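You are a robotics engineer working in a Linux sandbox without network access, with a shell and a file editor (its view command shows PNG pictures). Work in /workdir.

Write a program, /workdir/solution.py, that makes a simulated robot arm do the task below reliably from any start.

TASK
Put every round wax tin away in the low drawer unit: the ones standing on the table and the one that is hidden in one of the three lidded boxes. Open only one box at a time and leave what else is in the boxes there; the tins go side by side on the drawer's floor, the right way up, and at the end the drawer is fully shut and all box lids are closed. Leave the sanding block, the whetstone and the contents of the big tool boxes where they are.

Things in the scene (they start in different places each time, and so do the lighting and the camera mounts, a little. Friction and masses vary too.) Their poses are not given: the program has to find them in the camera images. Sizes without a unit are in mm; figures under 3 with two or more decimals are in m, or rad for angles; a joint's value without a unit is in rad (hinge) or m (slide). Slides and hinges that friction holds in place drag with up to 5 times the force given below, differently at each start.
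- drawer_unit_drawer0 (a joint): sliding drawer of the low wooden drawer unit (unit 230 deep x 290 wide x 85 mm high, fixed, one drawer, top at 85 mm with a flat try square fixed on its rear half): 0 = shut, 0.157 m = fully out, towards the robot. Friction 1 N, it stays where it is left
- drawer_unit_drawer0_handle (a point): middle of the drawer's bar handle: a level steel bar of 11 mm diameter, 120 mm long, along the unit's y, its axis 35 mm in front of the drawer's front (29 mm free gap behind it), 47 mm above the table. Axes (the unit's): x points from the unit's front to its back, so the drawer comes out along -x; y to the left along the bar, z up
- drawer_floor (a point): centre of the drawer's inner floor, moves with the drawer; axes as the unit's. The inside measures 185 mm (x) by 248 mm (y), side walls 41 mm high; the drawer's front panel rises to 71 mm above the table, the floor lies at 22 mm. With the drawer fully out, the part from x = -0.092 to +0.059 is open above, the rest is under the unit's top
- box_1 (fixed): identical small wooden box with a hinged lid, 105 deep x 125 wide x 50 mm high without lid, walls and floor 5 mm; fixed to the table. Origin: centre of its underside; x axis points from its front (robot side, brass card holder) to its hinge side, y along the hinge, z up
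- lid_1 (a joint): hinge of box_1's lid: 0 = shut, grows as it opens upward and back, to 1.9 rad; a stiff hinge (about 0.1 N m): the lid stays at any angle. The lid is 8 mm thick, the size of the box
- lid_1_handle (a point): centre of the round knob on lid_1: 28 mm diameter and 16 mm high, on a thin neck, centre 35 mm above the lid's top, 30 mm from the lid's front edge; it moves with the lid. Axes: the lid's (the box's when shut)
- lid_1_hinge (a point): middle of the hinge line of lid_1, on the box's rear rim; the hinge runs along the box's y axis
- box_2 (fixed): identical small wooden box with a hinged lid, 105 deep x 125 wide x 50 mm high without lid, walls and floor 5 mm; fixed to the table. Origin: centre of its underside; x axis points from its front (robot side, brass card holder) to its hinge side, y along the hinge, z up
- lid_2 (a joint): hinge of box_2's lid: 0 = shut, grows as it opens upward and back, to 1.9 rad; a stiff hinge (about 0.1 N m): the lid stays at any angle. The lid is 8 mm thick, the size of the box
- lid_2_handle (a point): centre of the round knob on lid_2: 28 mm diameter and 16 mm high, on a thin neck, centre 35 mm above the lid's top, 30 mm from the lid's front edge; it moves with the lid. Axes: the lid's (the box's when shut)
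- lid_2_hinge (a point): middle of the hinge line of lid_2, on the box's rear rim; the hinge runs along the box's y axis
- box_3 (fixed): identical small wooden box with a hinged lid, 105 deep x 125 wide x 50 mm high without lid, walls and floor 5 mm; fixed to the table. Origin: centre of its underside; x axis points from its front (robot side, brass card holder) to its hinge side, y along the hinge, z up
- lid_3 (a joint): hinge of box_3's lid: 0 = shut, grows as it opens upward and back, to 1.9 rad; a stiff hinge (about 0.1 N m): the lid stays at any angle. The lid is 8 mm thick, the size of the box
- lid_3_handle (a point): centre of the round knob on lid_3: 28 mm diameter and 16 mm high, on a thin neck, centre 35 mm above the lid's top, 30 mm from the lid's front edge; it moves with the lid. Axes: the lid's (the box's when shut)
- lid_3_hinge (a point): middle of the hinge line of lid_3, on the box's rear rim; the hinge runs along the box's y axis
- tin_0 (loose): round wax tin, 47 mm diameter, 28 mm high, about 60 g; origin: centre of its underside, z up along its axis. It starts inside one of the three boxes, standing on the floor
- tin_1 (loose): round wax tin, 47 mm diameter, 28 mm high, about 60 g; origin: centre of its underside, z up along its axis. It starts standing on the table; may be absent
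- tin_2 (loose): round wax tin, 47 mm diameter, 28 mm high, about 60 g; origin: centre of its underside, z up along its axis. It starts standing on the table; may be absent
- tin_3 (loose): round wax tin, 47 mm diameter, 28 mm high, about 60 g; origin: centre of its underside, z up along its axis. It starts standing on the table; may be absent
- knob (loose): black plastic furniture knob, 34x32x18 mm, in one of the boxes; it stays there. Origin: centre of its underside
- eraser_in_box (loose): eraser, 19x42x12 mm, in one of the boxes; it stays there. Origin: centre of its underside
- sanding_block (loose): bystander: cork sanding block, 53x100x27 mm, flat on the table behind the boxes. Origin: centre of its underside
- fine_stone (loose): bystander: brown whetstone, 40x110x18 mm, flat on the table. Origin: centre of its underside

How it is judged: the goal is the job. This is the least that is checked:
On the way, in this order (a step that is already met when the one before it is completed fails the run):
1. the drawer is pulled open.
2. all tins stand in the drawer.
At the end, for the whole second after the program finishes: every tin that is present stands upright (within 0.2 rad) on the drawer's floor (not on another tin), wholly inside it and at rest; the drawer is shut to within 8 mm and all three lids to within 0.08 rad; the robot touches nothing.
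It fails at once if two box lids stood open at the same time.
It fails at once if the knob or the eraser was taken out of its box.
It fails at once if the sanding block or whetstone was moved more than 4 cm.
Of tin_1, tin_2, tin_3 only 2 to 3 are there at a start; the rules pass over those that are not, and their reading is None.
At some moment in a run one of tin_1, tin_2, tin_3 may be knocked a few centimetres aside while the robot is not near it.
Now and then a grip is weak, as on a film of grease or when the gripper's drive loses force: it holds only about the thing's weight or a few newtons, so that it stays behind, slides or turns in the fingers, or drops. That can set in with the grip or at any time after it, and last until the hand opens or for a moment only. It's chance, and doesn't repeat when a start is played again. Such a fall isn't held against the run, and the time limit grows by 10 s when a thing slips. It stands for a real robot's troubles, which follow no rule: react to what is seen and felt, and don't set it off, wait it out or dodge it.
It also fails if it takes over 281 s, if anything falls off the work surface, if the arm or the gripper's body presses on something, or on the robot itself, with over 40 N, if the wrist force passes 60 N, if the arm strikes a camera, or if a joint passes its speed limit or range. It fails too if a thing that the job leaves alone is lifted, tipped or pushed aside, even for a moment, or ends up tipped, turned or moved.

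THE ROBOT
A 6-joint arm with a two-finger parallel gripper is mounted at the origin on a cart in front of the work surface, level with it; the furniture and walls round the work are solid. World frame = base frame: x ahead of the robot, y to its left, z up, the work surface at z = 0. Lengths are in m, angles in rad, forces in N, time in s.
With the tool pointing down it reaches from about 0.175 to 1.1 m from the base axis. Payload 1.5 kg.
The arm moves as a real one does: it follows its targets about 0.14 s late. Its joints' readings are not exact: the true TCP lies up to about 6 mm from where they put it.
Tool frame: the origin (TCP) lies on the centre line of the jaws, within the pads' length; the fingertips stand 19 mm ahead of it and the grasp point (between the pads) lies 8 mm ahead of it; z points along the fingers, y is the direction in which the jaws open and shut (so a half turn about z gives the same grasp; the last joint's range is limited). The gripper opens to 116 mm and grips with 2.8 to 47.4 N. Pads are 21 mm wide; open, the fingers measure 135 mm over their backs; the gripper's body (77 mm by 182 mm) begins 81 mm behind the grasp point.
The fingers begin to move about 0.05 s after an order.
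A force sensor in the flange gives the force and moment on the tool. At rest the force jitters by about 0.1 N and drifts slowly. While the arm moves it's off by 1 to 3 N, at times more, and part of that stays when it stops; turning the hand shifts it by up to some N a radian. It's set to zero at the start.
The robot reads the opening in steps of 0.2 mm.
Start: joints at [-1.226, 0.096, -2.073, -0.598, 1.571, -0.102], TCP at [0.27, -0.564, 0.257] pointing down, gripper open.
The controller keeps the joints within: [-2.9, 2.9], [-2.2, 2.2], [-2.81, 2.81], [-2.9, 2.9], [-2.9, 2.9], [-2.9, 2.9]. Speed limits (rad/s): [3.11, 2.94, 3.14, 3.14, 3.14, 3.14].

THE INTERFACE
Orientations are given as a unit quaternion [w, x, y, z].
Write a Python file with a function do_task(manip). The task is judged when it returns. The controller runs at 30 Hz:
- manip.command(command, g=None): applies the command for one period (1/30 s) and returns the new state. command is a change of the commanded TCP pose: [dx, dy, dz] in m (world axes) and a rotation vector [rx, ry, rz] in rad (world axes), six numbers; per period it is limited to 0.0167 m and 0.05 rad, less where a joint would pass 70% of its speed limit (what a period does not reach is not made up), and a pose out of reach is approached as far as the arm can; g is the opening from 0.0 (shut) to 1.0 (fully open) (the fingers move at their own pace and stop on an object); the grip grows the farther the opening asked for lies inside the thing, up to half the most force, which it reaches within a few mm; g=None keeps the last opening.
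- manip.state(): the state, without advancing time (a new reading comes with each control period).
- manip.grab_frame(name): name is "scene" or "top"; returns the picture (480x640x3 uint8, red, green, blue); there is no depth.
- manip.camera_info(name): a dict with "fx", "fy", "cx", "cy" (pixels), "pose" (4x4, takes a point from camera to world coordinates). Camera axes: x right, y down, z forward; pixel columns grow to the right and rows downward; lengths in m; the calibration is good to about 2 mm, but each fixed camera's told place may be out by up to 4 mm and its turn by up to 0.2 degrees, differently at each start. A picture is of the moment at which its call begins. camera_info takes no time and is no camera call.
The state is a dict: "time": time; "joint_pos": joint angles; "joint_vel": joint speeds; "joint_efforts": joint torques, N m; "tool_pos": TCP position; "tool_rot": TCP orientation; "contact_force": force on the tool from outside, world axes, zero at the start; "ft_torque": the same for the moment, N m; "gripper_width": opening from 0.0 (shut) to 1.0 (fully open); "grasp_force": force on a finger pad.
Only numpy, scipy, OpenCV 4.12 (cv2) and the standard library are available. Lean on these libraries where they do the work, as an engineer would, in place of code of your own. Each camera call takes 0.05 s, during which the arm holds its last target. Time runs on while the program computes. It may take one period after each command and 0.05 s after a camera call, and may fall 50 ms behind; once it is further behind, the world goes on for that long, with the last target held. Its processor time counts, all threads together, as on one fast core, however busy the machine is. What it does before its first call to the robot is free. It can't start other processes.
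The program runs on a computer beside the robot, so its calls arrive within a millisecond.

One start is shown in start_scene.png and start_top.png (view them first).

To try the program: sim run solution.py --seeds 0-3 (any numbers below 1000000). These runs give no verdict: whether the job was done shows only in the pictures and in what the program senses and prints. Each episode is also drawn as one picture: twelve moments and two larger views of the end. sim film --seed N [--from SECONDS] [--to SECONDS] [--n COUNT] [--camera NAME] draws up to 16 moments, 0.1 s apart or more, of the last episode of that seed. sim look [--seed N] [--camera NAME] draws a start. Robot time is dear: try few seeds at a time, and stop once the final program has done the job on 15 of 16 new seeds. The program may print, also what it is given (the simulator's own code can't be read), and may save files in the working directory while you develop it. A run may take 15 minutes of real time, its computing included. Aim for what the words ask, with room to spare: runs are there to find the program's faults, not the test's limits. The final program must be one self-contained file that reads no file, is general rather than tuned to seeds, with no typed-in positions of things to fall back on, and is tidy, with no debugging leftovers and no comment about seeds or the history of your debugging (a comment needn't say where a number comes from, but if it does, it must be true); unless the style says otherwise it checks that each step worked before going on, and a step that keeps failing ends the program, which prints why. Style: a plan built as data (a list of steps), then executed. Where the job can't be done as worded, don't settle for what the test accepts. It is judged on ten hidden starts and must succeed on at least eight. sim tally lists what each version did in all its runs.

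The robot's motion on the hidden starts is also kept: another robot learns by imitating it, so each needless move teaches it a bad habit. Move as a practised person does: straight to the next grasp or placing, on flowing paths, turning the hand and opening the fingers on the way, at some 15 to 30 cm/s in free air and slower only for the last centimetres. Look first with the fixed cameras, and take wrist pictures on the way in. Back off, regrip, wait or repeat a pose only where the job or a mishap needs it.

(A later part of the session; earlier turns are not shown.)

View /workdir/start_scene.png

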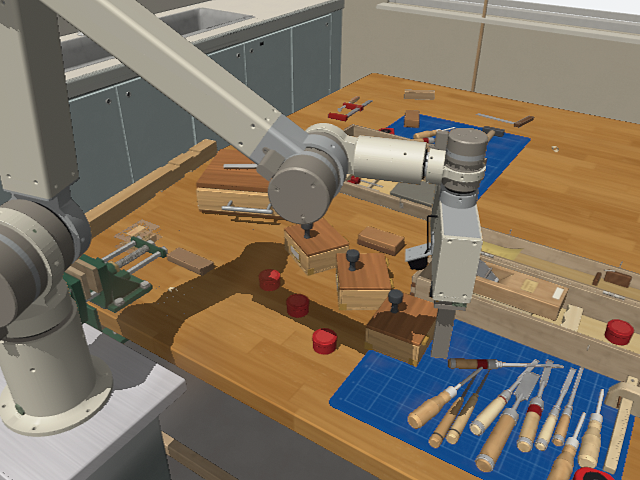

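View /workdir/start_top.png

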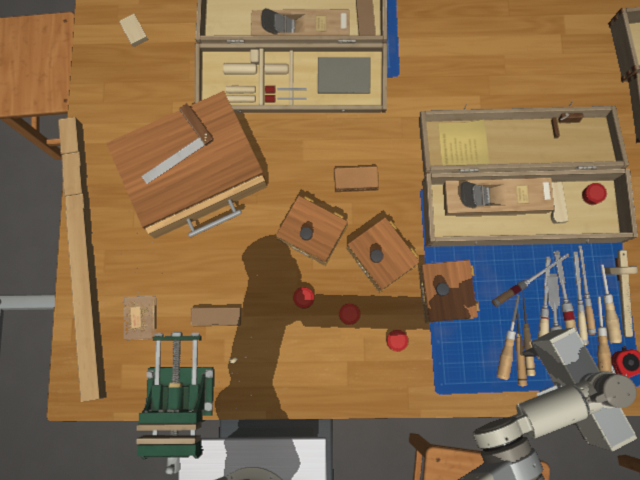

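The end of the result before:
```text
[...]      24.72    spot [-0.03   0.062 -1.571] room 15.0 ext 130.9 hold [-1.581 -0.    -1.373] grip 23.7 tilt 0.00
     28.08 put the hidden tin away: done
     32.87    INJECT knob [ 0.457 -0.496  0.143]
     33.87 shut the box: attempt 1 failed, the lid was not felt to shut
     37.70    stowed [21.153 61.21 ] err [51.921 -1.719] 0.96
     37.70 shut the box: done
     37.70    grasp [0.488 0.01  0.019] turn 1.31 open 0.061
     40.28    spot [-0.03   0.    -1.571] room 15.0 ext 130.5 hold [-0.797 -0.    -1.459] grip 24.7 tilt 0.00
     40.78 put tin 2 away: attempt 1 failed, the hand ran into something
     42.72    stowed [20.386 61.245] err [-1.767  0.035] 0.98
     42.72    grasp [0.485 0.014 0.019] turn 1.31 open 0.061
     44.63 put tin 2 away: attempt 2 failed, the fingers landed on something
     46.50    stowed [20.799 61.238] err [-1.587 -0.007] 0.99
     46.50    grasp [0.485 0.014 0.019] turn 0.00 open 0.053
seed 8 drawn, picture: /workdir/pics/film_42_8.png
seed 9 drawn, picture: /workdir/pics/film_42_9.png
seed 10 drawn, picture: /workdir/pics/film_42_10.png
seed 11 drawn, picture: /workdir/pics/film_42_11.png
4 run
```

```bash
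cd /workdir; wc -l solution.py; sed -n 1,620p solution.py
```

```bash
cd /workdir; sed -n 621,1300p solution.py
```

```text
1252 solution.py
"""Put every wax tin away in the drawer unit.

The scene is surveyed with the two fixed cameras, a plan is built as a list of
steps, and the steps are then executed and checked one after the other.
Lengths are in m, angles in rad, forces in N.
"""
from collections import deque
from dataclasses import dataclass, field
from typing import Callable

import cv2
import numpy as np
from scipy.optimize import least_squares, minimize
from scipy.spatial.transform import Rotation

cv2.setNumThreads(1)

# The things.
TIN_RADIUS, TIN_HEIGHT = 0.0235, 0.028
BOX_HALF = np.array([0.0525, 0.0625])
BOX_HEIGHT, BOX_WALL, LID_THICKNESS = 0.050, 0.005, 0.008
KNOB_RADIUS, KNOB_HEIGHT = 0.014, 0.016
KNOB_FROM_HINGE = np.array([-0.075, 0.0, 0.043])
UNIT_HALF, UNIT_HEIGHT = np.array([0.115, 0.145]), 0.085
BAR_RADIUS, BAR_HALF_LENGTH, BAR_HEIGHT, BAR_STANDOFF = 0.0055, 0.060, 0.047, 0.035
DRAWER_HALF, DRAWER_FLOOR, DRAWER_WALLS, DRAWER_RIM = np.array([0.0925, 0.124]), 0.022, 0.063, 0.071
BAR_TO_FLOOR_CENTRE, BAR_TO_UNIT_TOP, PANEL_HALF_WIDTH = 0.148, 0.050, 0.1415
CLUTTER_HEIGHT = 0.025                        # assumed for whatever else lies near the work

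# The robot.
PERIOD = 1 / 30
FULL_OPENING = 0.116
GRASP_AHEAD, TIPS_AHEAD = 0.008, 0.011        # TCP to grasp point, grasp point to fingertips
FINGER_HALF = np.array([0.0105, 0.005])
BODY_HALF, BODY_BEHIND = np.array([0.0385, 0.091]), 0.081
USUAL_OFFSET = np.array([0.0015, -0.003, 0.0])  # the arm's reading less the cameras', as found in trials
PAD_STIFFNESS = 35e3                          # N/m
LAGS = np.linspace(0.04, 0.24, 6)             # s; the arm is at about the mean of its targets of so long ago

# How the job is done.
FAST, STEADY, SLOW, CREEP = 0.28, 0.16, 0.07, 0.013   # m/s; the stiff arm may only creep into a hard stop
ACCELERATION = 0.9
POSE_SCALE = np.array([1, 1, 1, 0.21, 0.21])  # turns count as travel, which limits their speed
HAND_RADIUS, HEADROOM = 0.055, 0.025          # room kept round and under the fingers in transit
FINGER_GAP = 0.011                            # between each open finger and what it is to grip
SQUEEZE, LEAST_GRIP = 0.00085, 7.0            # a light grip lets the thing slide before forces grow
TIN_GRIP_HEIGHT = 0.019
DRAWER_PULL = 0.150
PUSH_OPENING = 0.055
LID_AJAR, LID_PEEK, LID_ENOUGH, LID_CROWDED, LID_WIDE = 0.035, 0.9, 1.05, 1.3, 1.8
GOOD_MATCH = 0.88                             # overlap of a tin's silhouette with the red seen
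CRASH_FORCE = 45.0
ATTEMPTS = 5

UP = np.array([0.0, 0.0, 1.0])
CIRCLE = np.array([(np.cos(a), np.sin(a), 0.0) for a in np.arange(24) * np.pi / 12])


class StepFailed(Exception):
    """A step did not have the effect it should have."""


class CannotBeDone(Exception):
    """Trying again would not help."""


class Slipped(StepFailed):
    """A thing left the fingers; `found` looks for it in a set of pictures and tells whether it is there."""

    def __init__(self, message, found):
        super().__init__(message)
        self.found = found


# ---------------------------------------------------------------- geometry

def wrap(angle, period=2 * np.pi):
    return (angle + period / 2) % period - period / 2


def at_height(point, z):
    return np.array([point[0], point[1], z])


def level_distance(a, b):
    return np.linalg.norm((np.asarray(a) - b)[..., :2], axis=-1)


def outline(half, z, extent=1.0):
    """Points along the four sides of a level rectangle."""
    t = np.linspace(-extent, extent, 31)
    sides = [(np.full_like(t, s * half[0]), t * half[1]) for s in (-1, 1)]
    sides += [(t * half[0], np.full_like(t, s * half[1])) for s in (-1, 1)]
    xy = np.concatenate(sides, axis=1).T
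    return np.column_stack([xy, np.full(len(xy), z)])


def cylinder(centre, axis, radius, height):
    """Points on the two rims of a cylinder."""
    across = np.cross(axis, (0.6, 0.48, 0.64))
    across /= np.linalg.norm(across)
    rim = centre + radius * CIRCLE[:, :2] @ [across, np.cross(axis, across)]
    return np.vstack([rim + axis * height / 2, rim - axis * height / 2])


def rectangle_distance(points, half):
    """Level distance of points from a centred rectangle, negative inside it."""
    excess = np.abs(points[..., :2]) - half
    return np.linalg.norm(np.maximum(excess, 0), axis=-1) + np.minimum(excess.max(-1), 0)


@dataclass
class Frame:
    """A level frame on the table."""
    x: float
    y: float
    yaw: float

    @property
    def axes(self):
        c, s = np.cos(self.yaw), np.sin(self.yaw)
        return np.array([[c, s, 0.0], [-s, c, 0.0], [0.0, 0.0, 1.0]])

    def to_world(self, points):
        return np.asarray(points) @ self.axes + (self.x, self.y, 0.0)

    def to_local(self, points):
        return (np.asarray(points) - (self.x, self.y, 0.0)) @ self.axes.T

    def advanced(self, distance):
        return Frame(*self.to_world((distance, 0, 0))[:2], self.yaw)


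@dataclass
class Site:
    """A surface a tin can stand on; with a rim, it is seen only through the opening."""
    name: str
    floor: float
    frame: Frame = field(default_factory=lambda: Frame(0.0, 0.0, 0.0))
    half: np.ndarray = field(default_factory=lambda: np.full(2, np.inf))
    rim: float | None = None

    def covers(self, points):
        return (np.abs(self.frame.to_local(points)[..., :2]) < self.half).all(-1)

    def shows(self, camera, pixels):
        return self.covers(camera.on_plane(pixels, self.rim or self.floor + TIN_HEIGHT / 2))


@dataclass(eq=False)
class Tin:
    centre: np.ndarray
    site: Site
    axis: np.ndarray = field(default_factory=UP.copy)

    @property
    def rims(self):
        return cylinder(self.centre, self.axis, TIN_RADIUS, TIN_HEIGHT)


@dataclass(eq=False)
class Box:
    frame: Frame
    angle: float = 0.0
    crowded: bool = False                     # opened wide, its lid would run into the next box
    searched: bool = False

    def lid_to_world(self, points, angle):
        """Place points given relative to the hinge of the shut lid."""
        c, s = np.cos(angle), np.sin(angle)
        turned = np.asarray(points) @ np.array([[c, 0, -s], [0, 1, 0], [s, 0, c]])
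        return self.frame.to_world(turned + (BOX_HALF[0], 0, BOX_HEIGHT))

    def knob(self, angle):
        return self.lid_to_world(KNOB_FROM_HINGE, angle)

    def knob_rims(self, angle):
        return self.lid_to_world(KNOB_RIMS, angle)

    def angle_at(self, point):
        """The lid angle that puts the knob nearest to a point."""
        x, _, z = self.frame.to_local(point) - (BOX_HALF[0], 0, BOX_HEIGHT)
        return np.arctan2(x, z) - np.arctan2(KNOB_FROM_HINGE[0], KNOB_FROM_HINGE[2])

    def is_crowded_by(self, other):
        behind = self.frame.advanced(BOX_HALF[0]).to_local(other.frame.to_world(outline(BOX_HALF, 0)))
        return rectangle_distance(behind - (0.005, 0, 0), np.array([0.005, BOX_HALF[1]])).min() < 0.0015

    def tilt_to_reach(self, point):
        """The hand's lean, towards the front, that keeps its body off the lid."""
        x, _, z = self.frame.to_local(self.lid_to_world((-2 * BOX_HALF[0], 0, 0), self.angle)) - self.frame.to_local(point)
        return min(0.0, np.arctan2(x, z) - np.arcsin((BODY_HALF[0] + 0.008) / np.hypot(x, z)))

    @property
    def inside(self):
        return Site("box", BOX_WALL, self.frame, BOX_HALF - BOX_WALL, BOX_HEIGHT)

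    @property
    def site(self):
        if self.angle > LID_PEEK / 2:
            return self.inside
        return Site("lid", BOX_HEIGHT + LID_THICKNESS, self.frame, BOX_HALF)

    @property
    def walls(self):
        return self.frame.to_world(np.vstack([outline(BOX_HALF - inset, BOX_HEIGHT) for inset in (0, BOX_WALL)]))

    @property
    def edges(self):
        lid = outline(BOX_HALF, LID_THICKNESS) - (BOX_HALF[0], 0, 0)
        return np.vstack([self.walls, self.lid_to_world(lid, self.angle), self.knob_rims(self.angle)])


KNOB_RIMS = cylinder(KNOB_FROM_HINGE, UP, KNOB_RADIUS, KNOB_HEIGHT)


@dataclass
class Drawer:
    shut: Frame                               # under the middle of the bar, with the drawer shut
    extension: float = 0.0
    zeros: dict = field(default_factory=dict)  # the extension each camera tells with the drawer shut

    def bar(self, extension):
        return self.shut.to_world((-extension, 0, BAR_HEIGHT))

    @property
    def floor(self):
        return self.shut.advanced(BAR_TO_FLOOR_CENTRE - self.extension)

    @property
    def site(self):
        return Site("drawer", DRAWER_FLOOR, self.floor, DRAWER_HALF, DRAWER_RIM)

    @property
    def edges(self):
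        top = self.shut.advanced(BAR_TO_UNIT_TOP + UNIT_HALF[0]).to_world(outline(UNIT_HALF, UNIT_HEIGHT))
        across = np.linspace(-1, 1, 41)[:, None] * self.shut.axes[1]
        bar = self.bar(self.extension) + BAR_RADIUS * UP + across * BAR_HALF_LENGTH
        panel = [at_height(self.bar(self.extension - face), DRAWER_RIM) + across * PANEL_HALF_WIDTH
                 for face in (BAR_STANDOFF, BAR_TO_UNIT_TOP)]
        walls = self.floor.to_world(outline(DRAWER_HALF, DRAWER_WALLS))
        return np.vstack([top, bar, *panel, walls])

    @property
    def open_part(self):
        """Front and rear end of the floor's part that is open above."""
        return -DRAWER_HALF[0], BAR_TO_UNIT_TOP - BAR_TO_FLOOR_CENTRE + self.extension

    def snags(self, things):
        """Stretches of travel (from, to) in which the front panel may run into one of the things."""
        stretches = []
        for points in things:
            x, y, _ = self.shut.to_local(points).T
            travel, overlap = BAR_STANDOFF - x, PANEL_HALF_WIDTH - np.abs(y)
            maybe, surely = travel[overlap > -0.003], travel[overlap > 0.003]
            if maybe.size and maybe.min() < DRAWER_PULL + 0.003:
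                stretches.append((maybe.min() - 0.003, (surely.min() if surely.size else maybe.max()) + 0.005))
        return stretches

    def room(self, places, others):
        """The clearance round a held tin at places (x, y, turn of the hand) on the floor, among other tins."""
        x, y, turn = places.T
        c, s = np.cos(turn), np.sin(turn)
        held = np.array([FINGER_HALF[0], TIN_RADIUS + 2 * FINGER_HALF[1]])
        reach_x = np.maximum(TIN_RADIUS, held[0] * abs(c) + held[1] * abs(s))
        reach_y = np.maximum(TIN_RADIUS, held[0] * abs(s) + held[1] * abs(c))
        front, back = self.open_part
        rooms = [x - reach_x - front, back - x - reach_x, DRAWER_HALF[1] - abs(y) - reach_y]
        for other in others:
            dx, dy = other[0] - x, other[1] - y
            fingers = rectangle_distance(np.column_stack([dx * c + dy * s, dy * c - dx * s]), held)
            rooms.append(np.minimum(fingers, np.hypot(dx, dy) - TIN_RADIUS) - TIN_RADIUS)
        return np.min(rooms, axis=0)

    def arrange(self, tins, count):
        """Places (x, y, turn) for `count` more tins, and the least clearance among them.

        They go in one row from the left, spaced and with the hand turned so as to leave most room.
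        If a tin that fell in spoils the row, the gaps that are left are filled instead.
        """
        others = [self.floor.to_local(tin.centre) for tin in tins]
        front, back = self.open_part
        turns = np.linspace(-np.pi / 2, 0, 13)

        def grid(*axes):
            return np.stack(np.meshgrid(*axes, indexing="ij"), -1).reshape(-1, len(axes))

        def fill(places, wanted):
            chosen, least = [], np.inf
            for _ in range(count):
                room = self.room(places, others + chosen)
                index = np.argmax(room >= min(wanted, room.max()))
                chosen.append(places[index])
                least = min(least, room[index])
            return chosen, least

        middle = (front + back) / 2
        slots = np.arange(len(tins) + count)[::-1] - (len(tins) + count - 1) / 2
        pitches, row_turns = grid(np.arange(0.050, 0.085, 0.001), turns).T
        rows = [np.column_stack([np.full_like(pitches, middle), slot * pitches, row_turns]) for slot in slots]
        rooms = np.min([self.room(row, [earlier.T for earlier in rows[:i]]) for i, row in enumerate(rows)], axis=0)
        best = np.argmax(np.minimum(rooms, 0.015) - 1e-5 * row_turns - 1e-4 * pitches)
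        row = fill(np.array([row[best] for row in rows]), 0.0)
        if row[1] > min(0.005, rooms[best] / 2):
            return row
        anywhere = grid(np.linspace(0.1, -0.1, 51), np.linspace(back - 0.03, front + 0.03, 9), np.append(turns, -turns))
        return max(row, *(fill(anywhere[:, [1, 0, 2]], wanted) for wanted in (0.008, 0.004)), key=lambda plan: plan[1])


# ---------------------------------------------------------------- seeing

class Camera:
    def __init__(self, info):
        self.focal = np.array([info["fx"], info["fy"]])
        self.centre = np.array([info["cx"], info["cy"]])
        pose = np.array(info["pose"])
        self.rotation, self.position = pose[:3, :3], pose[:3, 3]

    def project(self, points):
        local = (np.asarray(points) - self.position) @ self.rotation
        return local[..., :2] / local[..., 2:] * self.focal + self.centre

    def on_plane(self, pixels, z):
        flat = (np.asarray(pixels, float) - self.centre) / self.focal
        rays = np.concatenate([flat, np.ones_like(flat[..., :1])], -1) @ self.rotation.T
        return self.position + rays * (z - self.position[2]) / rays[..., 2:]

    def pixels_per_metre(self, point):
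        return self.focal[0] / ((point - self.position) @ self.rotation[:, 2])

    def outside(self, points, pixels):
        """How many pixels outside the silhouette of a convex body each pixel lies."""
        normals = CIRCLE[:, :2].T
        return (pixels @ normals - (self.project(points) @ normals).max(0)).max(-1)


class Picture:
    """A camera frame split into colour layers that shadows hardly change."""

    def __init__(self, camera, rgb):
        self.camera = camera
        r, g, b = (channel.astype(np.float32) + 1 for channel in cv2.split(rgb))
        self.value = np.maximum(np.maximum(r, g), b)
        self.saturation = 1 - np.minimum(np.minimum(r, g), b) / self.value
        self.hue = (g - b) / np.maximum(r - b, 1)
        self.warm = (r > g) & (self.saturation > 0.4)
        self.red = self.warm & (self.hue < 0.2)
        self.grey = np.clip((0.42 - self.saturation) / 0.25, 0, 1)

    def sample(self, layer, pixels):
        flat = cv2.remap(layer, pixels.astype(np.float32).reshape(1, -1, 2), None, cv2.INTER_LINEAR)
        return flat.reshape(pixels.shape[:-1])

    def contrast(self, layer, on, off):
        """How much more of a layer there is at one set of world points than at another."""
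        on, off = (self.sample(layer, self.camera.project(points)).mean(-1) for points in (on, off))
        return on - off

    def patch(self, point, radius):
        """The pixels round a world point."""
        reach = radius * self.camera.pixels_per_metre(point)
        low, high = (np.clip(self.camera.project(point) + s * reach, 0, self.red.shape[::-1]).astype(int)
                     for s in (-1, 1))
        return np.mgrid[low[0]:high[0], low[1]:high[1]].reshape(2, -1).T


def values(layer, pixels):
    return layer[pixels[:, 1], pixels[:, 0]]


def blobs(mask, min_area):
    """The pixels (column, row) of each connected region."""
    _, labels, stats, _ = cv2.connectedComponentsWithStats(mask.astype(np.uint8))
    return [np.argwhere(labels[v:v + h, u:u + w] == label)[:, ::-1] + (u, v)
            for label, (u, v, w, h, area) in enumerate(stats) if label and area >= min_area]


def opened(mask, size):
    return cv2.morphologyEx(mask.astype(np.uint8), cv2.MORPH_OPEN, np.ones((size, size), np.uint8))


def fit_frame(picture, layer, guesses, on, off):
    """The frame in which the points `on` lie on a layer and the points `off` beside it."""
    smooth = cv2.GaussianBlur(layer, (0, 0), 0.8)

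    def cost(parameters):
        frame = Frame(*parameters)
        return -picture.contrast(smooth, frame.to_world(on), frame.to_world(off))

    start = np.array(min(((g.x, g.y, g.yaw) for g in guesses), key=cost))
    simplex = start + np.vstack([np.zeros(3), np.diag([0.002, 0.002, 0.02])])
    best = minimize(cost, start, method="Nelder-Mead", options=dict(initial_simplex=simplex, xatol=2e-4, fatol=1e-3))
    return Frame(*best.x), -best.fun


def find_knobs(top):
    """The lid knobs, and a layer that marks wood of the lids' colour."""
    bench_hue = np.median(top.hue[top.warm])
    knobs, hues = [], []
    for pixels in blobs((top.grey > 0.5) & (top.value < 150), 60):
        centre = top.camera.on_plane(pixels.mean(0), BOX_HEIGHT + KNOB_FROM_HINGE[2])
        radius = np.linalg.norm(pixels - pixels.mean(0), axis=1).max() / top.camera.pixels_per_metre(centre)
        around = top.sample(top.hue, top.camera.project(centre + 1.8 * KNOB_RADIUS * CIRCLE))
        if abs(radius - KNOB_RADIUS) < 0.006 and np.mean((around > 0.25) & (around < bench_hue - 0.02)) > 0.8:
            knobs.append(centre)
            hues.append(np.median(around))
    if len(knobs) != 3:
        raise StepFailed(f"saw {len(knobs)} lid knobs instead of 3")
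    share = (bench_hue - top.hue) / (bench_hue - np.median(hues))
    return knobs, (np.clip(2 * share - 0.5, 0, 1) * (top.warm & (top.hue > 0.25))).astype(np.float32)


def find_box(top, wood, knob):
    """The box under a knob: the knob gives its place, the lid's outline its direction."""
    def placed(yaw):
        return Frame(knob[0], knob[1], yaw).advanced(-BOX_HALF[0] - KNOB_FROM_HINGE[0])

    on, off = (outline(BOX_HALF + margin, BOX_HEIGHT + LID_THICKNESS, 0.9) for margin in (-0.003, 0.003))
    lid, score = fit_frame(top, wood, [placed(yaw) for yaw in np.arange(-np.pi, np.pi, 0.04)], on, off)
    if score < 0.25:
        raise StepFailed("did not see the outline of a lid")
    return Box(placed(wrap(lid.yaw)))


def bar_template(camera, frame):
    """Points just inside and just outside the silhouette of the drawer's bar."""
    along = np.array([0.0, 1.0, 0.0])
    across = np.cross(along, frame.to_local(camera.position) - BAR_HEIGHT * UP)
    across /= np.linalg.norm(across)
    return [np.array([s * (BAR_RADIUS + margin) * across + y * along
                      for s in (-1, 1) for y in np.linspace(-1, 1, 21) * (BAR_HALF_LENGTH - 0.002)]
                     + 5 * [s * (BAR_HALF_LENGTH + 0.003 + margin) * along for s in (-1, 1)]) + BAR_HEIGHT * UP
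            for margin in (-0.0027, 0.0027)]


def find_drawer(top, wood):
    """The drawer: the unit's top says where to look for the bar, the bar gives the pose."""
    guesses = []
    for pixels in blobs(opened(wood > 0.5, 5), 4000):
        points = top.camera.on_plane(pixels, UNIT_HEIGHT)[:, :2]
        centre, size, angle = cv2.minAreaRect(points.astype(np.float32))
        if np.abs(np.sort(size) - 2 * UNIT_HALF).max() < 0.06:
            yaw = np.radians(angle) + (np.pi / 2 if size[0] > size[1] else 0)
            away = np.arctan2(centre[1], centre[0])
            unit = Frame(*centre, away + wrap(yaw - away, np.pi))
            guesses += [unit.advanced(x - UNIT_HALF[0] - BAR_STANDOFF) for x in np.arange(-0.04, 0.04, 0.002)]
    if not guesses:
        raise StepFailed("did not see the drawer unit")
    bar, score = fit_frame(top, top.grey, guesses, *bar_template(top.camera, guesses[0]))
    if score < 0.3:
        raise StepFailed("did not see the drawer's handle")
    return Drawer(bar)


def drawer_extension(pictures, drawer, low=-0.01, high=0.17):
    """How far the drawer is out, or None if its bar is not seen."""
    extensions = np.arange(low, high, 0.0005)
    score = 0
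    for picture in pictures:
        shifts = (extensions + drawer.zeros.get(picture.camera, 0.0))[:, None, None] * drawer.shut.axes[0]
        on, off = (drawer.shut.to_world(points) - shifts for points in bar_template(picture.camera, drawer.shut))
        score = score + picture.contrast(cv2.GaussianBlur(picture.grey, (0, 0), 0.6), on, off)
    return float(extensions[score.argmax()]) if score.max() > 0.35 else None


def lid_angle(pictures, box, within):
    """The angle, near the one last known, at which a lid's knob is seen, or None."""
    angles = np.arange(max(box.angle - within, -0.02), min(box.angle + within, 1.92), 0.01)
    rims = np.array([box.knob_rims(angle) for angle in angles])
    normals, score = CIRCLE[:, :2], 0
    for picture in pictures:
        corners = picture.camera.project(rims)
        border = np.take_along_axis(corners, (corners @ normals.T).argmax(1)[..., None], 1)
        inner, outer = (picture.sample(picture.grey, border + s * 1.3 * normals) for s in (-1, 1))
        score = score + np.maximum((inner - outer).mean(-1) - 0.15, 0)
    return max(float(angles[score.argmax()]), 0.0) if score.max() > 0.27 else None


def fit_tin(pictures, tin, others=()):
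    """Move an upright tin until its silhouettes match the red seen; also returns how well they do."""
    views = []
    for picture in pictures:
        pixels = picture.patch(tin.centre, 2 * TIN_RADIUS)
        pixels = pixels[values(picture.saturation, pixels) > 0.22]    # greyer pixels are the arm, in the way
        if tin.site.rim:
            pixels = pixels[tin.site.shows(picture.camera, pixels)]
        for other in others:
            if other is not tin and level_distance(other.centre, tin.centre) < 4 * TIN_RADIUS:
                pixels = pixels[picture.camera.outside(other.rims, pixels) > 1]
        views.append((picture.camera, pixels, values(picture.red, pixels)))
    red = np.concatenate([view[2] for view in views])

    def outside(shift):
        rims = tin.rims + (*shift, 0)
        return np.concatenate([camera.outside(rims, pixels) for camera, pixels, _ in views])

    if red.sum() < 40:
        return tin, 0.0
    shift = least_squares(lambda mm: np.clip(0.5 - outside(mm / 1000) / 3, 0, 1) - red, np.zeros(2),
                          diff_step=1e-3, xtol=1e-2, ftol=1e-3, max_nfev=20).x / 1000
    distance = outside(shift)
    match = np.sum(red & (distance < 0.5)) / max(np.sum((distance < -1) | (red & (distance < 3))), 1)
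    return Tin(tin.centre + (*shift, 0), tin.site), match


class Scene:
    """What is known of the things, and the cameras that tell it."""

    def __init__(self, manip):
        self.manip = manip
        self.cameras = {name: Camera(manip.camera_info(name)) for name in ("top", "scene")}
        top, side = self.look()
        knobs, _ = find_knobs(top)
        self.table = Site("table", 0.0)
        self.loose = self.find_table_tins(top, knobs)
        self.align_cameras(top, side)

        knobs, wood = find_knobs(top)
        self.drawer = find_drawer(top, wood)
        self.drawer.zeros[side.camera] = drawer_extension([side], self.drawer, high=0.01) or 0.0
        self.boxes = [find_box(top, wood, knob) for knob in knobs]
        for box in self.boxes:
            box.crowded = any(box.is_crowded_by(other) for other in self.boxes if other is not box)
        self.stowed = []
        self.other_red = {picture.camera: self.red_besides_tins(picture) for picture in (top, side)}
        self.clutter = self.find_clutter(top)

    def look(self, *names):
        return [Picture(self.cameras[name], self.manip.grab_frame(name)) for name in names or self.cameras]

    def find_table_tins(self, top, knobs):
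        """Red discs of a tin's size with bare bench round them."""
        tins = []
        bench = top.warm & (top.saturation > np.median(top.saturation[top.warm]) - 0.07)
        for pixels in blobs(top.red, 200):
            tin, match = fit_tin([top], Tin(top.camera.on_plane(pixels.mean(0), TIN_HEIGHT / 2), self.table))
            around = top.patch(tin.centre, 2 * TIN_RADIUS)
            if match > GOOD_MATCH and values(bench & ~top.red, around).sum() > 0.5 * len(around):
                tins.append(tin)
        if len(tins) not in (2, 3):
            raise StepFailed(f"saw {len(tins)} tins on the table instead of 2 or 3")
        return tins

    def align_cameras(self, top, side):
        """Share out the cameras' disagreement about the tins, so that both tell the same places."""
        fits = [(tin, *fit_tin([side], tin)) for tin in self.loose]
        gaps = [seen.centre - tin.centre for tin, seen, match in fits if match > GOOD_MATCH]
        if gaps:
            gap = np.mean(gaps, axis=0)
            top.camera.position += 0.4 * gap
            side.camera.position -= 0.6 * gap
            for tin in self.loose:
                tin.centre += 0.4 * gap

    def find_clutter(self, top):
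        """The outlines of other things on the bench in front of the drawer unit: they are paler than it is."""
        pale = opened(top.saturation < np.median(top.saturation[top.warm]) - 0.08, 3)
        things = []
        for contour in cv2.findContours(pale, cv2.RETR_LIST, cv2.CHAIN_APPROX_NONE)[0]:
            points = top.camera.on_plane(contour[:, 0], 0.0)
            keep = self.drawer.shut.to_local(points)[:, 0] < -0.01
            for box in self.boxes:
                keep &= rectangle_distance(box.frame.to_local(points), BOX_HALF) > 0.01
            if keep.sum() > 15:
                things.append(points[keep] + CLUTTER_HEIGHT * UP)
        return things

    def red_besides_tins(self, picture):
        red = picture.red.copy()
        for tin in self.loose:
            pixels = picture.patch(tin.centre, 2 * TIN_RADIUS)
            red[pixels[:, 1], pixels[:, 0]] = False
        return cv2.dilate(red.astype(np.uint8), np.ones((9, 9), np.uint8)) > 0

    def spot_tins(self, picture):
        """A rough place for each tin that a picture shows."""
        sites = [box.site for box in self.boxes] + [self.drawer.site, self.table]
        camera, tins = picture.camera, []
        for pixels in blobs(opened(picture.red & ~self.other_red[camera], 3), 60):
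            site = next(site for site in sites if site.shows(camera, pixels.mean(0)))
            z = site.floor + TIN_HEIGHT / 2
            rims = camera.project(Tin(camera.on_plane(pixels.mean(0), z), site).rims)
            count = max(1, round(len(pixels) / cv2.contourArea(cv2.convexHull(rims.astype(np.float32)))))
            _, _, centres = cv2.kmeans(pixels.astype(np.float32), count, None,
                                       (cv2.TERM_CRITERIA_MAX_ITER, 10, 0), 2, cv2.KMEANS_PP_CENTERS)
            tins += [Tin(camera.on_plane(centre, z), site) for centre in centres]
        return tins

    def update_loose(self, pictures):
        """Find the tins that are outside the drawer."""
        self.loose = []
        for picture in pictures:
            self.loose += [tin for tin in self.spot_tins(picture) if tin.site.name != "drawer"
                           and all(level_distance(tin.centre, known.centre) > 1.7 * TIN_RADIUS for known in self.loose)]

    def update_stowed(self, top):
        """Find the tins in the drawer; those that do not stand on its floor count as loose."""
        self.stowed = []
        spotted = [tin for tin in self.spot_tins(top) if tin.site.name == "drawer"]
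        for rough in spotted:
            tin, match = fit_tin([top], rough, spotted)
            (self.stowed if match > GOOD_MATCH else self.loose).append(tin)

    def update_lids(self, pictures, within=0.5):
        """Measure the lids' angles; returns the boxes whose knobs were seen."""
        angles = {box: lid_angle(pictures, box, within) for box in self.boxes}
        seen = [box for box, angle in angles.items() if angle is not None]
        for box in seen:
            box.angle = angles[box]
        return seen

    def shows_tin(self, picture, box):
        pixels = np.argwhere(picture.red)[:, ::-1]
        return box.inside.shows(picture.camera, pixels).sum() > 25

    def obstacles(self, without=None):
        tins = [tin.rims for tin in self.loose + self.stowed if tin is not without]
        return np.vstack([self.drawer.edges, *self.clutter, *tins, *(box.edges for box in self.boxes)])
```

```text
# ---------------------------------------------------------------- moving

@dataclass
class Waypoint:
    """A pose of the grasp point; speed and opening hold on the way to it."""
    position: np.ndarray
    yaw: float
    speed: float = FAST
    opening: float | None = None
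    tilt: float = 0.0
    blend: float = 0.04

    @property
    def pose(self):
        return np.array([*self.position, self.yaw, self.tilt])


def tool_rotation(pose):
    return Rotation.from_euler("ZYX", [pose[3], pose[4], np.pi])


def speed_before(distance):
    """The speed allowed at some distance before a hard stop."""
    return min(CREEP + 5 * max(distance, 0.0), 0.2)


def along_hand(pose, z):
    """The point at height z on the hand's axis."""
    axis = tool_rotation(pose).apply(UP)
    return pose[:3] + axis * (z - pose[2]) / axis[2]


def rounded_path(start, waypoints):
    """Dense points along the waypoints, corners rounded, and the index of the waypoint each leads to."""
    corners = np.array([start] + [w.pose for w in waypoints]) * POSE_SCALE
    lengths = np.maximum(np.linalg.norm(np.diff(corners, axis=0), axis=1), 1e-9)
    points, legs = [corners[0]], [0]

    def extend(end, leg, control=None):
        begin = points[-1]
        control = (begin + end) / 2 if control is None else control
        count = int(np.linalg.norm(end - begin) / 0.001) + 2
        t = np.linspace(0, 1, count + 1)[1:, None]
        points.extend((1 - t) ** 2 * begin + 2 * t * (1 - t) * control + t ** 2 * end)
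        legs.extend([leg] * count)

    for leg, waypoint in enumerate(waypoints[:-1]):
        before, corner, after = corners[leg:leg + 3]
        entry = corner + (before - corner) * min(waypoint.blend / lengths[leg], 0.9 if leg == 0 else 0.5)
        leave = corner + (after - corner) * min(waypoint.blend / lengths[leg + 1], 0.5)
        extend(entry, leg)
        extend((entry + 2 * corner + leave) / 4, leg, (entry + corner) / 2)
        extend(leave, leg + 1, (corner + leave) / 2)
    extend(corners[-1], len(waypoints) - 1)
    points = np.array(points)
    distinct = np.append(True, np.linalg.norm(np.diff(points, axis=0), axis=1) > 1e-6)
    return points[distinct], np.array(legs)[distinct]


def trajectory(start, waypoints):
    """One (pose, waypoint) for each control period, within the speed and acceleration limits."""
    points, legs = rounded_path(start, waypoints)
    if len(points) < 3:
        return [(waypoints[-1].pose, waypoints[-1])]
    steps = np.linalg.norm(np.diff(points, axis=0), axis=1)
    tangents = np.diff(points, axis=0) / steps[:, None]
    curvature = np.linalg.norm(np.diff(tangents, axis=0), axis=1) / steps[1:]
    squared = np.array([w.speed for w in waypoints])[legs] ** 2
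    squared[1:-1] = np.minimum(squared[1:-1], 1.5 * ACCELERATION / (curvature + 1e-9))
    squared[[0, -1]] = 0
    gain = 2 * ACCELERATION * np.append(0, np.cumsum(steps))
    squared = np.minimum.accumulate(squared - gain) + gain
    squared = np.minimum.accumulate((squared + gain)[::-1])[::-1] - gain
    speed = np.sqrt(np.maximum(squared, 1e-8))
    times = np.append(0, np.cumsum(2 * steps / (speed[:-1] + speed[1:])))
    ticks = np.linspace(0, times[-1], int(times[-1] / PERIOD) + 2)[1:]
    poses = np.column_stack([np.interp(ticks, times, column) for column in points.T]) / POSE_SCALE
    return [(pose, waypoints[leg]) for pose, leg in zip(poses, legs[np.searchsorted(times, ticks)])]


class Arm:
    """Drives the grasp point in the cameras' coordinates; a pose is (x, y, z, yaw, tilt)."""

    def __init__(self, manip):
        self.manip = manip
        self.state = manip.state()
        self.forces = deque([self.force] * 8, maxlen=8)
        self.idle_force = self.force          # the sensor's reading just before the last grip
        self.opening = self.width             # as last commanded
        self.offset = USUAL_OFFSET.copy()
        self.offset_covariance = np.diag([1.0, 1.0, 0.0]) * 0.003 ** 2
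        yaw, tilt, _ = self.rotation.as_euler("ZYX")
        self.target = np.array([*self.position, yaw, tilt])
        self.trim = np.zeros(3)               # added to the target to offset the joints' friction
        self.sent = deque([(self.state["time"], *(self.position + self.offset))], maxlen=12)

    @property
    def rotation(self):
        return Rotation.from_quat(self.state["tool_rot"], scalar_first=True)

    @property
    def position(self):
        return self.state["tool_pos"] + self.rotation.apply(GRASP_AHEAD * UP) - self.offset

    @property
    def force(self):
        return np.array(self.state["contact_force"])

    @property
    def width(self):
        return self.state["gripper_width"] * FULL_OPENING

    def holds(self, size):
        kept_apart = self.state["grasp_force"] > 0.3 or self.width > self.opening + 0.0004
        return kept_apart and abs(self.width - size) < 0.0028

    def force_rise(self, direction, periods=7):
        """The rise of the force on the tool over the last few periods; blind to the sensor's drift."""
        return (self.forces[-1] - self.forces[-1 - periods]) @ direction

    def learn_offset(self, point, direction):
        """Take in that, along one direction, the hand is now at a point the cameras have seen."""
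        spread = self.offset_covariance @ direction
        gain = spread / (direction @ spread + 0.001 ** 2)
        change = gain * ((self.position - point) @ direction)
        self.offset += change
        self.target[:3] -= change
        self.offset_covariance += np.diag([1.0, 1.0, 0.0]) * 0.0015 ** 2 - np.outer(gain, spread)

    def stray(self):
        """How far, sideways, the arm is from where its lag alone would put it."""
        times, *coordinates = np.array(self.sent).T
        expected = [np.interp(self.state["time"] - LAGS, times, column).mean() for column in coordinates]
        return at_height(self.position + self.offset - expected, 0.0)

    def step(self, pose=None, opening=None, steer=False):
        """Command one period; `steer` corrects for straying and is only for free air."""
        pose = self.target if pose is None else pose
        change = 0.4 * ((-0.6 * self.stray() if steer else 0.0) - self.trim)
        old, new = tool_rotation(self.target), tool_rotation(pose)
        shift = pose[:3] - self.target[:3] + change + old.apply(GRASP_AHEAD * UP) - new.apply(GRASP_AHEAD * UP)
        self.opening = self.opening if opening is None else opening
        self.state = self.manip.command([*shift, *(new * old.inv()).as_rotvec()], min(self.opening / FULL_OPENING, 1.0))
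        self.target, self.trim = np.array(pose), self.trim + change
        self.sent.append((self.state["time"], *(self.target[:3] + self.trim + self.offset)))
        self.forces.append(self.force)

    def halt(self):
        """Take the target back to where the lagging arm is."""
        goal = np.array([*self.position, *self.target[3:]])
        count = int(np.linalg.norm(goal - self.target) / 0.012) + 1
        for pose in np.linspace(self.target, goal, count + 1)[1:]:
            self.step(pose)

    def move(self, waypoints, until=lambda: False, linger=0, steer=False):
        """Follow the waypoints, then stay `linger` periods; returns True if `until` ended it early."""
        path = trajectory(self.target, waypoints)
        for pose, waypoint in path + path[-1:] * linger:
            self.step(pose, waypoint.opening, steer)
            if until():
                return True
            if np.linalg.norm(self.force) > CRASH_FORCE:
                self.halt()
                raise StepFailed("the hand ran into something")
        return False

    def close_to(self, opening, size):
        """Close the fingers until they press on a thing of about this size, or come to rest."""
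        widths = deque(maxlen=3)
        for count in range(30):
            self.step(opening=opening)
            widths.append(self.width)
            pressing = self.width < size + 0.0006 and self.state["grasp_force"] > LEAST_GRIP
            if pressing or (count > 3 and max(widths) - min(widths) < 0.0002):
                break

    def grip(self, size):
        """Grip a thing of known size lightly; returns whether it is there."""
        self.idle_force = self.force
        self.close_to(size - SQUEEZE, size)
        return self.holds(size)

    def grip_by_feel(self, size):
        """Grip lightly a loose thing whose size is only roughly known; returns whether it is there."""
        self.close_to(size - 0.004, size + 0.002)
        self.step(opening=self.width + self.state["grasp_force"] / PAD_STIFFNESS - SQUEEZE)
        return self.holds(size)

    def release(self, opening):
        """Start opening the fingers and wait until they are clear of what they held."""
        clear = min(self.width + 0.004, opening - 0.001)
        for _ in range(15):
            self.step(opening=opening)
            if self.width > clear:
                break
        self.forces.extend([self.force] * self.forces.maxlen)


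def transit_heights(start, goal, obstacles):
    """The lowest heights above start and goal between which a straight move clears everything."""
    share = np.linspace(0, 1, 25)
    track = start + share[:, None] * (goal - start)
    obstacles = obstacles[level_distance(obstacles, track[12]) < level_distance(start, goal) / 2 + HAND_RADIUS]
    near = level_distance(track[:, None], obstacles) < HAND_RADIUS
    needed = (near * obstacles[:, 2]).max(1, initial=TIN_HEIGHT) + TIN_GRIP_HEIGHT + HEADROOM
    first = max(needed[0], start[2]) + np.arange(0, 0.15, 0.005)
    last = ((needed[1:] - (1 - share[1:]) * first[:, None]) / share[1:]).max(1)
    last = np.maximum(last, goal[2] + 0.05)
    best = np.argmin(first + last + 0.1 * np.abs(first - last))
    return first[best], last[best]


def choose_grasp(point, obstacles, preferred_yaw, turns=np.linspace(-np.pi / 2, np.pi / 2, 25)):
    """The yaw and opening that leave fingers and body most room round a standing tin, and that room."""
    obstacles = obstacles[(level_distance(obstacles, point) < 0.13) & (obstacles[:, 2] > point[2] - TIPS_AHEAD)]
    rise = obstacles[:, 2] - point[2] - BODY_BEHIND
    options = []
    for turn in turns:
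        local = np.abs(Frame(point[0], point[1], preferred_yaw + turn).to_local(obstacles))
        body_room = np.maximum(rectangle_distance(local, BODY_HALF), -rise).min(initial=np.inf)
        for gap in (FINGER_GAP, 0.009, 0.007, 0.005, 0.003):
            finger = (0, TIN_RADIUS + gap + FINGER_HALF[1], 0)
            room = min(gap, body_room, rectangle_distance(local - finger, FINGER_HALF).min(initial=np.inf))
            options.append((room - 0.002 * abs(turn), preferred_yaw + turn, 2 * (TIN_RADIUS + gap), room))
    return max(options)[1:]


# ---------------------------------------------------------------- the job

class Job:
    """The skills that the plan's steps call; each raises StepFailed unless it has seen or felt success."""

    def __init__(self, manip):
        self.scene = Scene(manip)
        self.arm = Arm(manip)
        self.tin_count = len(self.scene.loose) + 1
        self.drawer_out = False
        self.tin_box = None                   # the box in which the hidden tin was seen

    def route(self, point, yaw, opening=None, tilt=0.0, final=0.02):
        """Up, across and down to a point, slowly for the final stretch."""
        start, goal = self.arm.target, Waypoint(point, yaw, SLOW, opening, tilt)
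        first, last = transit_heights(start[:3], point, self.scene.obstacles())
        return [Waypoint(along_hand(start, first), start[3], tilt=start[4]),
                Waypoint(along_hand(goal.pose, last), yaw, FAST, opening, tilt),
                Waypoint(along_hand(goal.pose, min(point[2] + final, last - 0.005)), yaw, FAST, opening, tilt),
                goal]

    def reach(self, waypoints, until=lambda: False):
        """Bring the open hand down to a goal; returns True if `until` ended it early."""
        arm, goal = self.arm, waypoints[-1].position

        def blocked():
            return level_distance(arm.position, goal) < 0.015 and arm.force_rise(UP) > 7

        if not arm.move(waypoints, lambda: blocked() or until(), steer=True):
            return False
        if not blocked():
            return True
        arm.halt()
        if arm.position[2] > goal[2] + 0.008:
            raise StepFailed("the fingers landed on something")
        return False

    def recover(self, failure):
        """Let go and look for what slipped; if that is not enough, step aside and take stock."""
        arm, scene = self.arm, self.scene
        arm.release(min(arm.width + FINGER_GAP, 2 * (TIN_RADIUS + FINGER_GAP)))
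        if isinstance(failure, Slipped):
            arm.move(self.route(arm.target[:3], arm.target[3])[:1], linger=6)
            if failure.found(scene.look()):
                return
        aside = scene.drawer.shut.to_world((-0.26, 0.17, 0.15))
        arm.move(self.route(aside, scene.drawer.shut.yaw - np.pi / 4)[:2], linger=4)
        pictures = scene.look()
        extension = drawer_extension(pictures, scene.drawer)
        if extension is not None:
            scene.drawer.extension = extension
        scene.update_lids(pictures, within=np.pi)
        scene.update_loose(pictures)
        scene.update_stowed(pictures[0])

    # The drawer.

    def open_drawer(self):
        """Pull the drawer out as far as it will come: short of any clutter, or gently up to a box in its way."""
        arm, scene, drawer = self.arm, self.scene, self.scene.drawer
        yaw, inward, width = drawer.shut.yaw - np.pi / 2, drawer.shut.axes[0], 2 * BAR_RADIUS
        start = drawer.extension
        furthest = min([begin - 0.002 for begin, _ in drawer.snags(scene.clutter)] + [DRAWER_PULL])
        snags = drawer.snags([box.walls for box in scene.boxes])
        expected = min([begin for begin, _ in snags] + [furthest])
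        sighted = False

        def felt():
            return -drawer.shut.to_local(arm.position)[0]

        def sight_bar():
            if not arm.holds(width):
                raise StepFailed("the handle is not in the fingers")
            seen = drawer_extension(scene.look("scene"), drawer, felt() - 0.012, felt() + 0.012)
            if seen is not None:
                arm.learn_offset(drawer.bar(seen), inward)

        def stopped():
            nonlocal sighted
            drawer.extension = felt()
            if not sighted and felt() > start + 0.02:
                sighted = True
                sight_bar()
            return arm.force_rise(inward, 3) > (8 if felt() > expected - 0.005 else 25)

        # The fingers close while the pull begins, so they never press the drawer against its stop.
        self.reach(self.route(drawer.bar(start + 0.002) - 0.004 * UP, yaw, width + 2 * FINGER_GAP, final=0.03))
        pull = [Waypoint(drawer.bar(to) - 0.004 * UP, yaw,
                         speed_before(min((begin - to for begin, end in snags if to < end), default=np.inf)),
                         opening=width - SQUEEZE / 2)
                for to in np.linspace(start + 0.002, furthest, 50)[1:]]
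        if arm.move(pull, stopped, linger=4):
            arm.halt()
        sight_bar()
        drawer.extension = felt()
        arm.release(width + 2 * FINGER_GAP)
        if drawer.extension < expected - 0.01:
            raise StepFailed("the drawer stuck")
        self.drawer_out = True

    def check_opening(self):
        drawer = self.scene.drawer
        if drawer.arrange([], self.tin_count)[1] < 0:
            raise CannotBeDone(f"the drawer is blocked at {drawer.extension * 1000:.0f} mm, too little to lower a tin into it")

    def push_point(self, extension):
        """Where the open hand, turned as it is, touches the front of the bar."""
        drawer, turn = self.scene.drawer, self.arm.target[3] - self.scene.drawer.shut.yaw
        reach = FINGER_HALF[0] * abs(np.cos(turn)) + (PUSH_OPENING / 2 + 2 * FINGER_HALF[1]) * abs(np.sin(turn))
        return drawer.bar(extension + BAR_RADIUS + reach) - 0.003 * UP

    def face_drawer(self):
        start = self.push_point(self.scene.drawer.extension + 0.014)
        if np.linalg.norm(self.arm.target[:3] - start) > 0.01:
            self.reach(self.route(start, self.arm.target[3], PUSH_OPENING))

    def inspect(self):
        """From in front of the drawer, ready to push it, see that nothing is left to do."""
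        scene = self.scene
        while len(scene.stowed) < self.tin_count:
            self.stow(self.arm.position)
        self.shut_lids()
        self.face_drawer()
        top, = scene.look("top")
        scene.update_loose([top])
        scene.update_stowed(top)
        if len(scene.stowed) < self.tin_count:
            raise StepFailed(f"only {len(scene.stowed)} of {self.tin_count} tins stand in the drawer")
        scene.update_lids([top])
        if any(box.angle > LID_AJAR for box in scene.boxes):
            raise StepFailed("a lid stands ajar")

    def shut_drawer(self):
        arm, drawer = self.arm, self.scene.drawer
        self.face_drawer()
        yaw, inward = arm.target[3], drawer.shut.axes[0]

        def stopped():
            remaining = (self.push_point(0) - arm.position) @ inward
            return arm.force_rise(-inward, 4) > (5 if remaining < 0.01 else 15)

        arm.move([Waypoint(self.push_point(to), yaw, min(speed_before(to - 0.002), STEADY))
                  for to in np.linspace(drawer.extension + 0.01, -0.012, 60)], stopped)
        arm.halt()
        clear = arm.target[:3] - 0.02 * inward
        arm.move([Waypoint(clear + 0.015 * UP, yaw), Waypoint(clear - 0.04 * inward + 0.1 * UP, yaw)])
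        extension = drawer_extension(self.scene.look(), drawer)
        if extension is None or extension > 0.004:
            raise StepFailed("the drawer is not seen to be shut")
        drawer.extension = extension

    # The boxes.

    def grip_knob(self, box):
        """Grip lightly along the hinge, so that the knob can turn between the pads; returns a top view."""
        arm, knob = self.arm, box.knob(box.angle)
        self.reach(self.route(knob - 0.003 * UP, box.frame.yaw, 2 * (KNOB_RADIUS + FINGER_GAP)))
        arm.step(opening=2 * KNOB_RADIUS - SQUEEZE)
        top, = self.scene.look("top")
        if not arm.grip(2 * KNOB_RADIUS):
            raise StepFailed("the fingers missed the knob")
        if box.angle < LID_AJAR:
            arm.learn_offset(knob, box.frame.axes[1])
        return top

    def lid_lost(self, box, message):
        return Slipped(message, lambda pictures: box in self.scene.update_lids(pictures, within=0.8))

    def swing_lid(self, box, angles, until=lambda: False, linger=0):
        """Lead the gripped knob round the hinge through (angle, speed) stages."""
        arm, across = self.arm, box.frame.axes[1]
        shift = across * ((arm.position - box.knob(0)) @ across) - 0.003 * UP
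        waypoints, begin = [], box.angle_at(arm.target[:3] - shift)
        for end, speed in angles:
            steps = np.linspace(begin, end, int(abs(end - begin) / 0.1) + 2)[1:]
            waypoints += [Waypoint(box.knob(angle) + shift, box.frame.yaw, speed) for angle in steps]
            begin = end
        contact = deque([True], maxlen=5)

        def watch():
            box.angle = box.angle_at(arm.position - shift)
            contact.append(arm.holds(2 * KNOB_RADIUS))
            if not any(contact):
                raise self.lid_lost(box, "the knob slipped from the fingers")
            return until()

        return arm.move(waypoints, watch, linger)

    def release_knob(self):
        self.arm.release(2 * (KNOB_RADIUS + FINGER_GAP))

    def lower_lid(self, box):
        """Swing the gripped lid down until it is felt to meet the box."""
        def seated():
            upwards = box.knob(box.angle + 0.001) - box.knob(box.angle)
            return box.angle < 0.12 and (self.arm.force - self.arm.idle_force) @ upwards / np.linalg.norm(upwards) > 12

        felt = self.swing_lid(box, [(min(0.1, box.angle / 2), STEADY), (-0.2, SLOW)], seated, linger=5)
        self.arm.halt()
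        if not felt:
            raise self.lid_lost(box, "the lid was not felt to shut")
        box.angle = 0.0
        self.release_knob()

    def shut_lids(self, without=None):
        for box in sorted(self.scene.boxes, key=lambda box: -box.angle):
            if box is not without and box.angle > LID_AJAR:
                self.grip_knob(box)
                self.lower_lid(box)

    def search(self, box):
        """Lift a lid and look in: open it further if the tin is there, shut it again if not."""
        scene = self.scene
        if box.searched and self.tin_box is not box:
            return self.shut_lids()
        self.shut_lids(without=box)
        top = self.grip_knob(box)
        if any((lid_angle([top], other, 0.4) or 0) > LID_AJAR for other in scene.boxes if other is not box):
            raise StepFailed("another lid stands ajar")

        def seen_empty():
            if box.searched or box.angle < LID_PEEK:
                return False
            box.searched = True
            if scene.shows_tin(*scene.look("scene"), box):
                self.tin_box = box
            return self.tin_box is not box

        if self.swing_lid(box, [(LID_CROWDED if box.crowded else LID_WIDE, STEADY)], seen_empty, linger=3):
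            self.lower_lid(box)
        elif self.tin_box is box:
            self.release_knob()
        else:
            raise StepFailed("the lid did not open")

    def shut_box(self):
        pictures = self.scene.look()
        self.scene.update_lids(pictures)
        if self.tin_box.angle > LID_PEEK and self.scene.shows_tin(pictures[1], self.tin_box):
            self.stow_hidden()
        self.shut_lids()

    # The tins.

    def locate_tin(self, pictures, near):
        scene = self.scene
        scene.update_loose(pictures)
        if not scene.loose:
            raise StepFailed("no tin is in sight")
        tin = min(scene.loose, key=lambda rough: level_distance(rough.centre, near))
        fitted, match = fit_tin(pictures, tin, scene.loose + scene.stowed)
        if match < 0.8:
            raise StepFailed("the tin is not seen standing upright")
        tin.centre = fitted.centre
        return tin

    def plan_grasp(self, tin, point, next_yaw):
        """Yaw, opening and tilt: along the hinge in a box, otherwise turned as for placing where there is room."""
        for box in self.scene.boxes:
            if tin.site.name == "box" and box.inside.covers(point):
                yaw, opening, room = choose_grasp(point, box.walls, box.frame.yaw, turns=[0.0])
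                if room >= 0.003:
                    return yaw, opening, box.tilt_to_reach(point)
        yaw, opening, room = choose_grasp(point, self.scene.obstacles(without=tin), next_yaw)
        if room < 0:
            raise StepFailed("there is no room for the hand round the tin")
        return yaw, opening, 0.0

    def pick(self, tin, next_yaw):
        """Grip a tin, with a last look on the way down in case it has moved."""
        arm, scene = self.arm, self.scene
        for _ in range(ATTEMPTS):
            point = at_height(tin.centre, tin.site.floor + TIN_GRIP_HEIGHT)
            yaw, opening, tilt = self.plan_grasp(tin, point, next_yaw)
            pictures = []

            def moved():
                if pictures or tin.site.rim or np.linalg.norm(arm.target[:3] - point) > 0.05:
                    return False
                pictures.extend(scene.look("scene"))
                seen, match = fit_tin(pictures, tin, scene.loose)
                return match < 0.7 or level_distance(seen.centre, tin.centre) > 0.005

            if not self.reach(self.route(point, yaw, opening, tilt, final=0.03 if tin.site.rim else 0.02), moved):
                break
            arm.halt()
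            tin = self.locate_tin(pictures, tin.centre)
        if not arm.grip_by_feel(2 * TIN_RADIUS):
            raise StepFailed("the fingers missed the tin")
        scene.loose.remove(tin)
        return Frame(0, 0, yaw).to_local(point - arm.position) * (1, 0, 1)

    def dropped_tin_found(self, pictures):
        """Whether all tins that are not in the drawer are in sight."""
        self.scene.update_loose(pictures)
        return len(self.scene.loose) == self.tin_count - len(self.scene.stowed)

    def lower_tin(self, waypoints):
        """Carry the tin along the waypoints until they end or it meets something."""
        arm, goal = self.arm, waypoints[-1].position
        contact = deque([True], maxlen=3)

        def watch():
            contact.append(arm.holds(2 * TIN_RADIUS))
            descending = level_distance(arm.position, goal) < 0.012 and arm.position[2] < UNIT_HEIGHT + 0.03
            return not any(contact) or (descending and arm.force_rise(UP, 4) > 3.5)

        arm.move(waypoints, watch, linger=4, steer=True)
        if not any(contact):
            raise Slipped("the tin slipped from the fingers", self.dropped_tin_found)
        arm.halt()

    def place(self, spot, room, hold):
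        """Set the tin down at a spot (x, y, turn) in the drawer, edging away from whatever it lands on."""
        arm, scene, drawer = self.arm, self.scene, self.scene.drawer
        yaw, tilt = drawer.shut.yaw + spot[2], arm.target[4]
        hold = Frame(0, 0, yaw).to_world(hold)
        point = drawer.floor.to_world((spot[0], spot[1], DRAWER_FLOOR + TIN_GRIP_HEIGHT - 0.001)) - hold
        tight = room < 0.008
        waypoints = self.route(point, yaw, tilt=tilt, final=UNIT_HEIGHT - DRAWER_FLOOR + 0.012 if tight else 0.03)
        for waypoint in waypoints[1:]:
            waypoint.position = at_height(point, waypoint.position[2])
        for _ in range(ATTEMPTS):
            self.lower_tin(waypoints)
            underside = DRAWER_FLOOR + arm.position[2] - point[2]
            if underside < DRAWER_FLOOR + 0.018:  # the tin may have slid down in the fingers
                break
            edges = scene.obstacles()
            misfit = level_distance(edges, arm.position) + 10 * np.maximum(np.abs(edges[:, 2] - underside - 0.004) - 0.006, 0)
            away = at_height(arm.position - edges[misfit.argmin()], 0)
            point = point + away / np.linalg.norm(away) * np.clip(room, 0.001, 0.003)
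            above = arm.position[2] + 0.005
            waypoints = [Waypoint(position, yaw, speed, tilt=tilt) for position, speed in
                         ((at_height(arm.position, above), SLOW), (at_height(point, above), CREEP), (point, SLOW / 2))]
        else:
            raise StepFailed("the tin would not go into the drawer")
        arm.release(arm.width + np.clip(room, 0.004, 0.011))
        scene.stowed.append(Tin(at_height(arm.position + hold, DRAWER_FLOOR + TIN_HEIGHT / 2), drawer.site))

    def stow(self, near):
        """Put the loose tin nearest to a point into the drawer."""
        scene = self.scene
        spots, room = scene.drawer.arrange(scene.stowed, self.tin_count - len(scene.stowed))
        if room < 0:
            raise StepFailed("no room is left in the drawer")
        pictures = scene.look()
        scene.update_lids(pictures)
        hold = self.pick(self.locate_tin(pictures, near), scene.drawer.shut.yaw + spots[0][2])
        self.place(spots[0], room, hold)

    def stow_hidden(self):
        if self.tin_box is None:
            raise StepFailed("no tin was seen in any box")
        if self.tin_box.angle < LID_ENOUGH:
            self.search(self.tin_box)
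        self.stow(self.tin_box.frame.to_world((0, 0, 0)))


@dataclass
class Step:
    name: str
    action: Callable[[], None]
    done: Callable[[], bool] = lambda: False  # lets a step be passed over, at first or after a mishap


def build_plan(job):
    scene = job.scene
    plan = [Step("open the drawer", job.open_drawer, lambda: job.drawer_out),
            Step("check the opening", job.check_opening)]
    boxes = sorted(scene.boxes, key=lambda box: (box.crowded, level_distance(box.knob(0), scene.drawer.bar(0))))
    plan += [Step(f"search box {number}", lambda box=box: job.search(box), lambda: job.tin_box is not None)
             for number, box in enumerate(boxes, 1)]
    plan += [Step("put the hidden tin away", job.stow_hidden, lambda: len(scene.stowed) > 0),
             Step("shut the box", job.shut_box)]
    plan += [Step(f"put tin {count} away", lambda: job.stow(job.arm.position),
                  lambda count=count: len(scene.stowed) >= count)
             for count in range(2, job.tin_count + 1)]
    plan += [Step("inspect the work", job.inspect),
             Step("shut the drawer", job.shut_drawer, lambda: scene.drawer.extension < 0.003)]
    return plan


def execute(plan, job):
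    for step in plan:
        for attempt in range(1, ATTEMPTS + 1):
            try:
                if not step.done():
                    step.action()
                    print(f"{step.name}: done")
                break
            except StepFailed as failure:
                print(f"{step.name}: attempt {attempt} failed, {failure}")
                job.recover(failure)
        else:
            raise CannotBeDone(f"could not {step.name} in {ATTEMPTS} attempts")


def do_task(manip):
    try:
        job = Job(manip)
        execute(build_plan(job), job)
    except (StepFailed, CannotBeDone) as failure:
        print(f"stopped: {failure}")
    else:
        print("all tins are put away")
```

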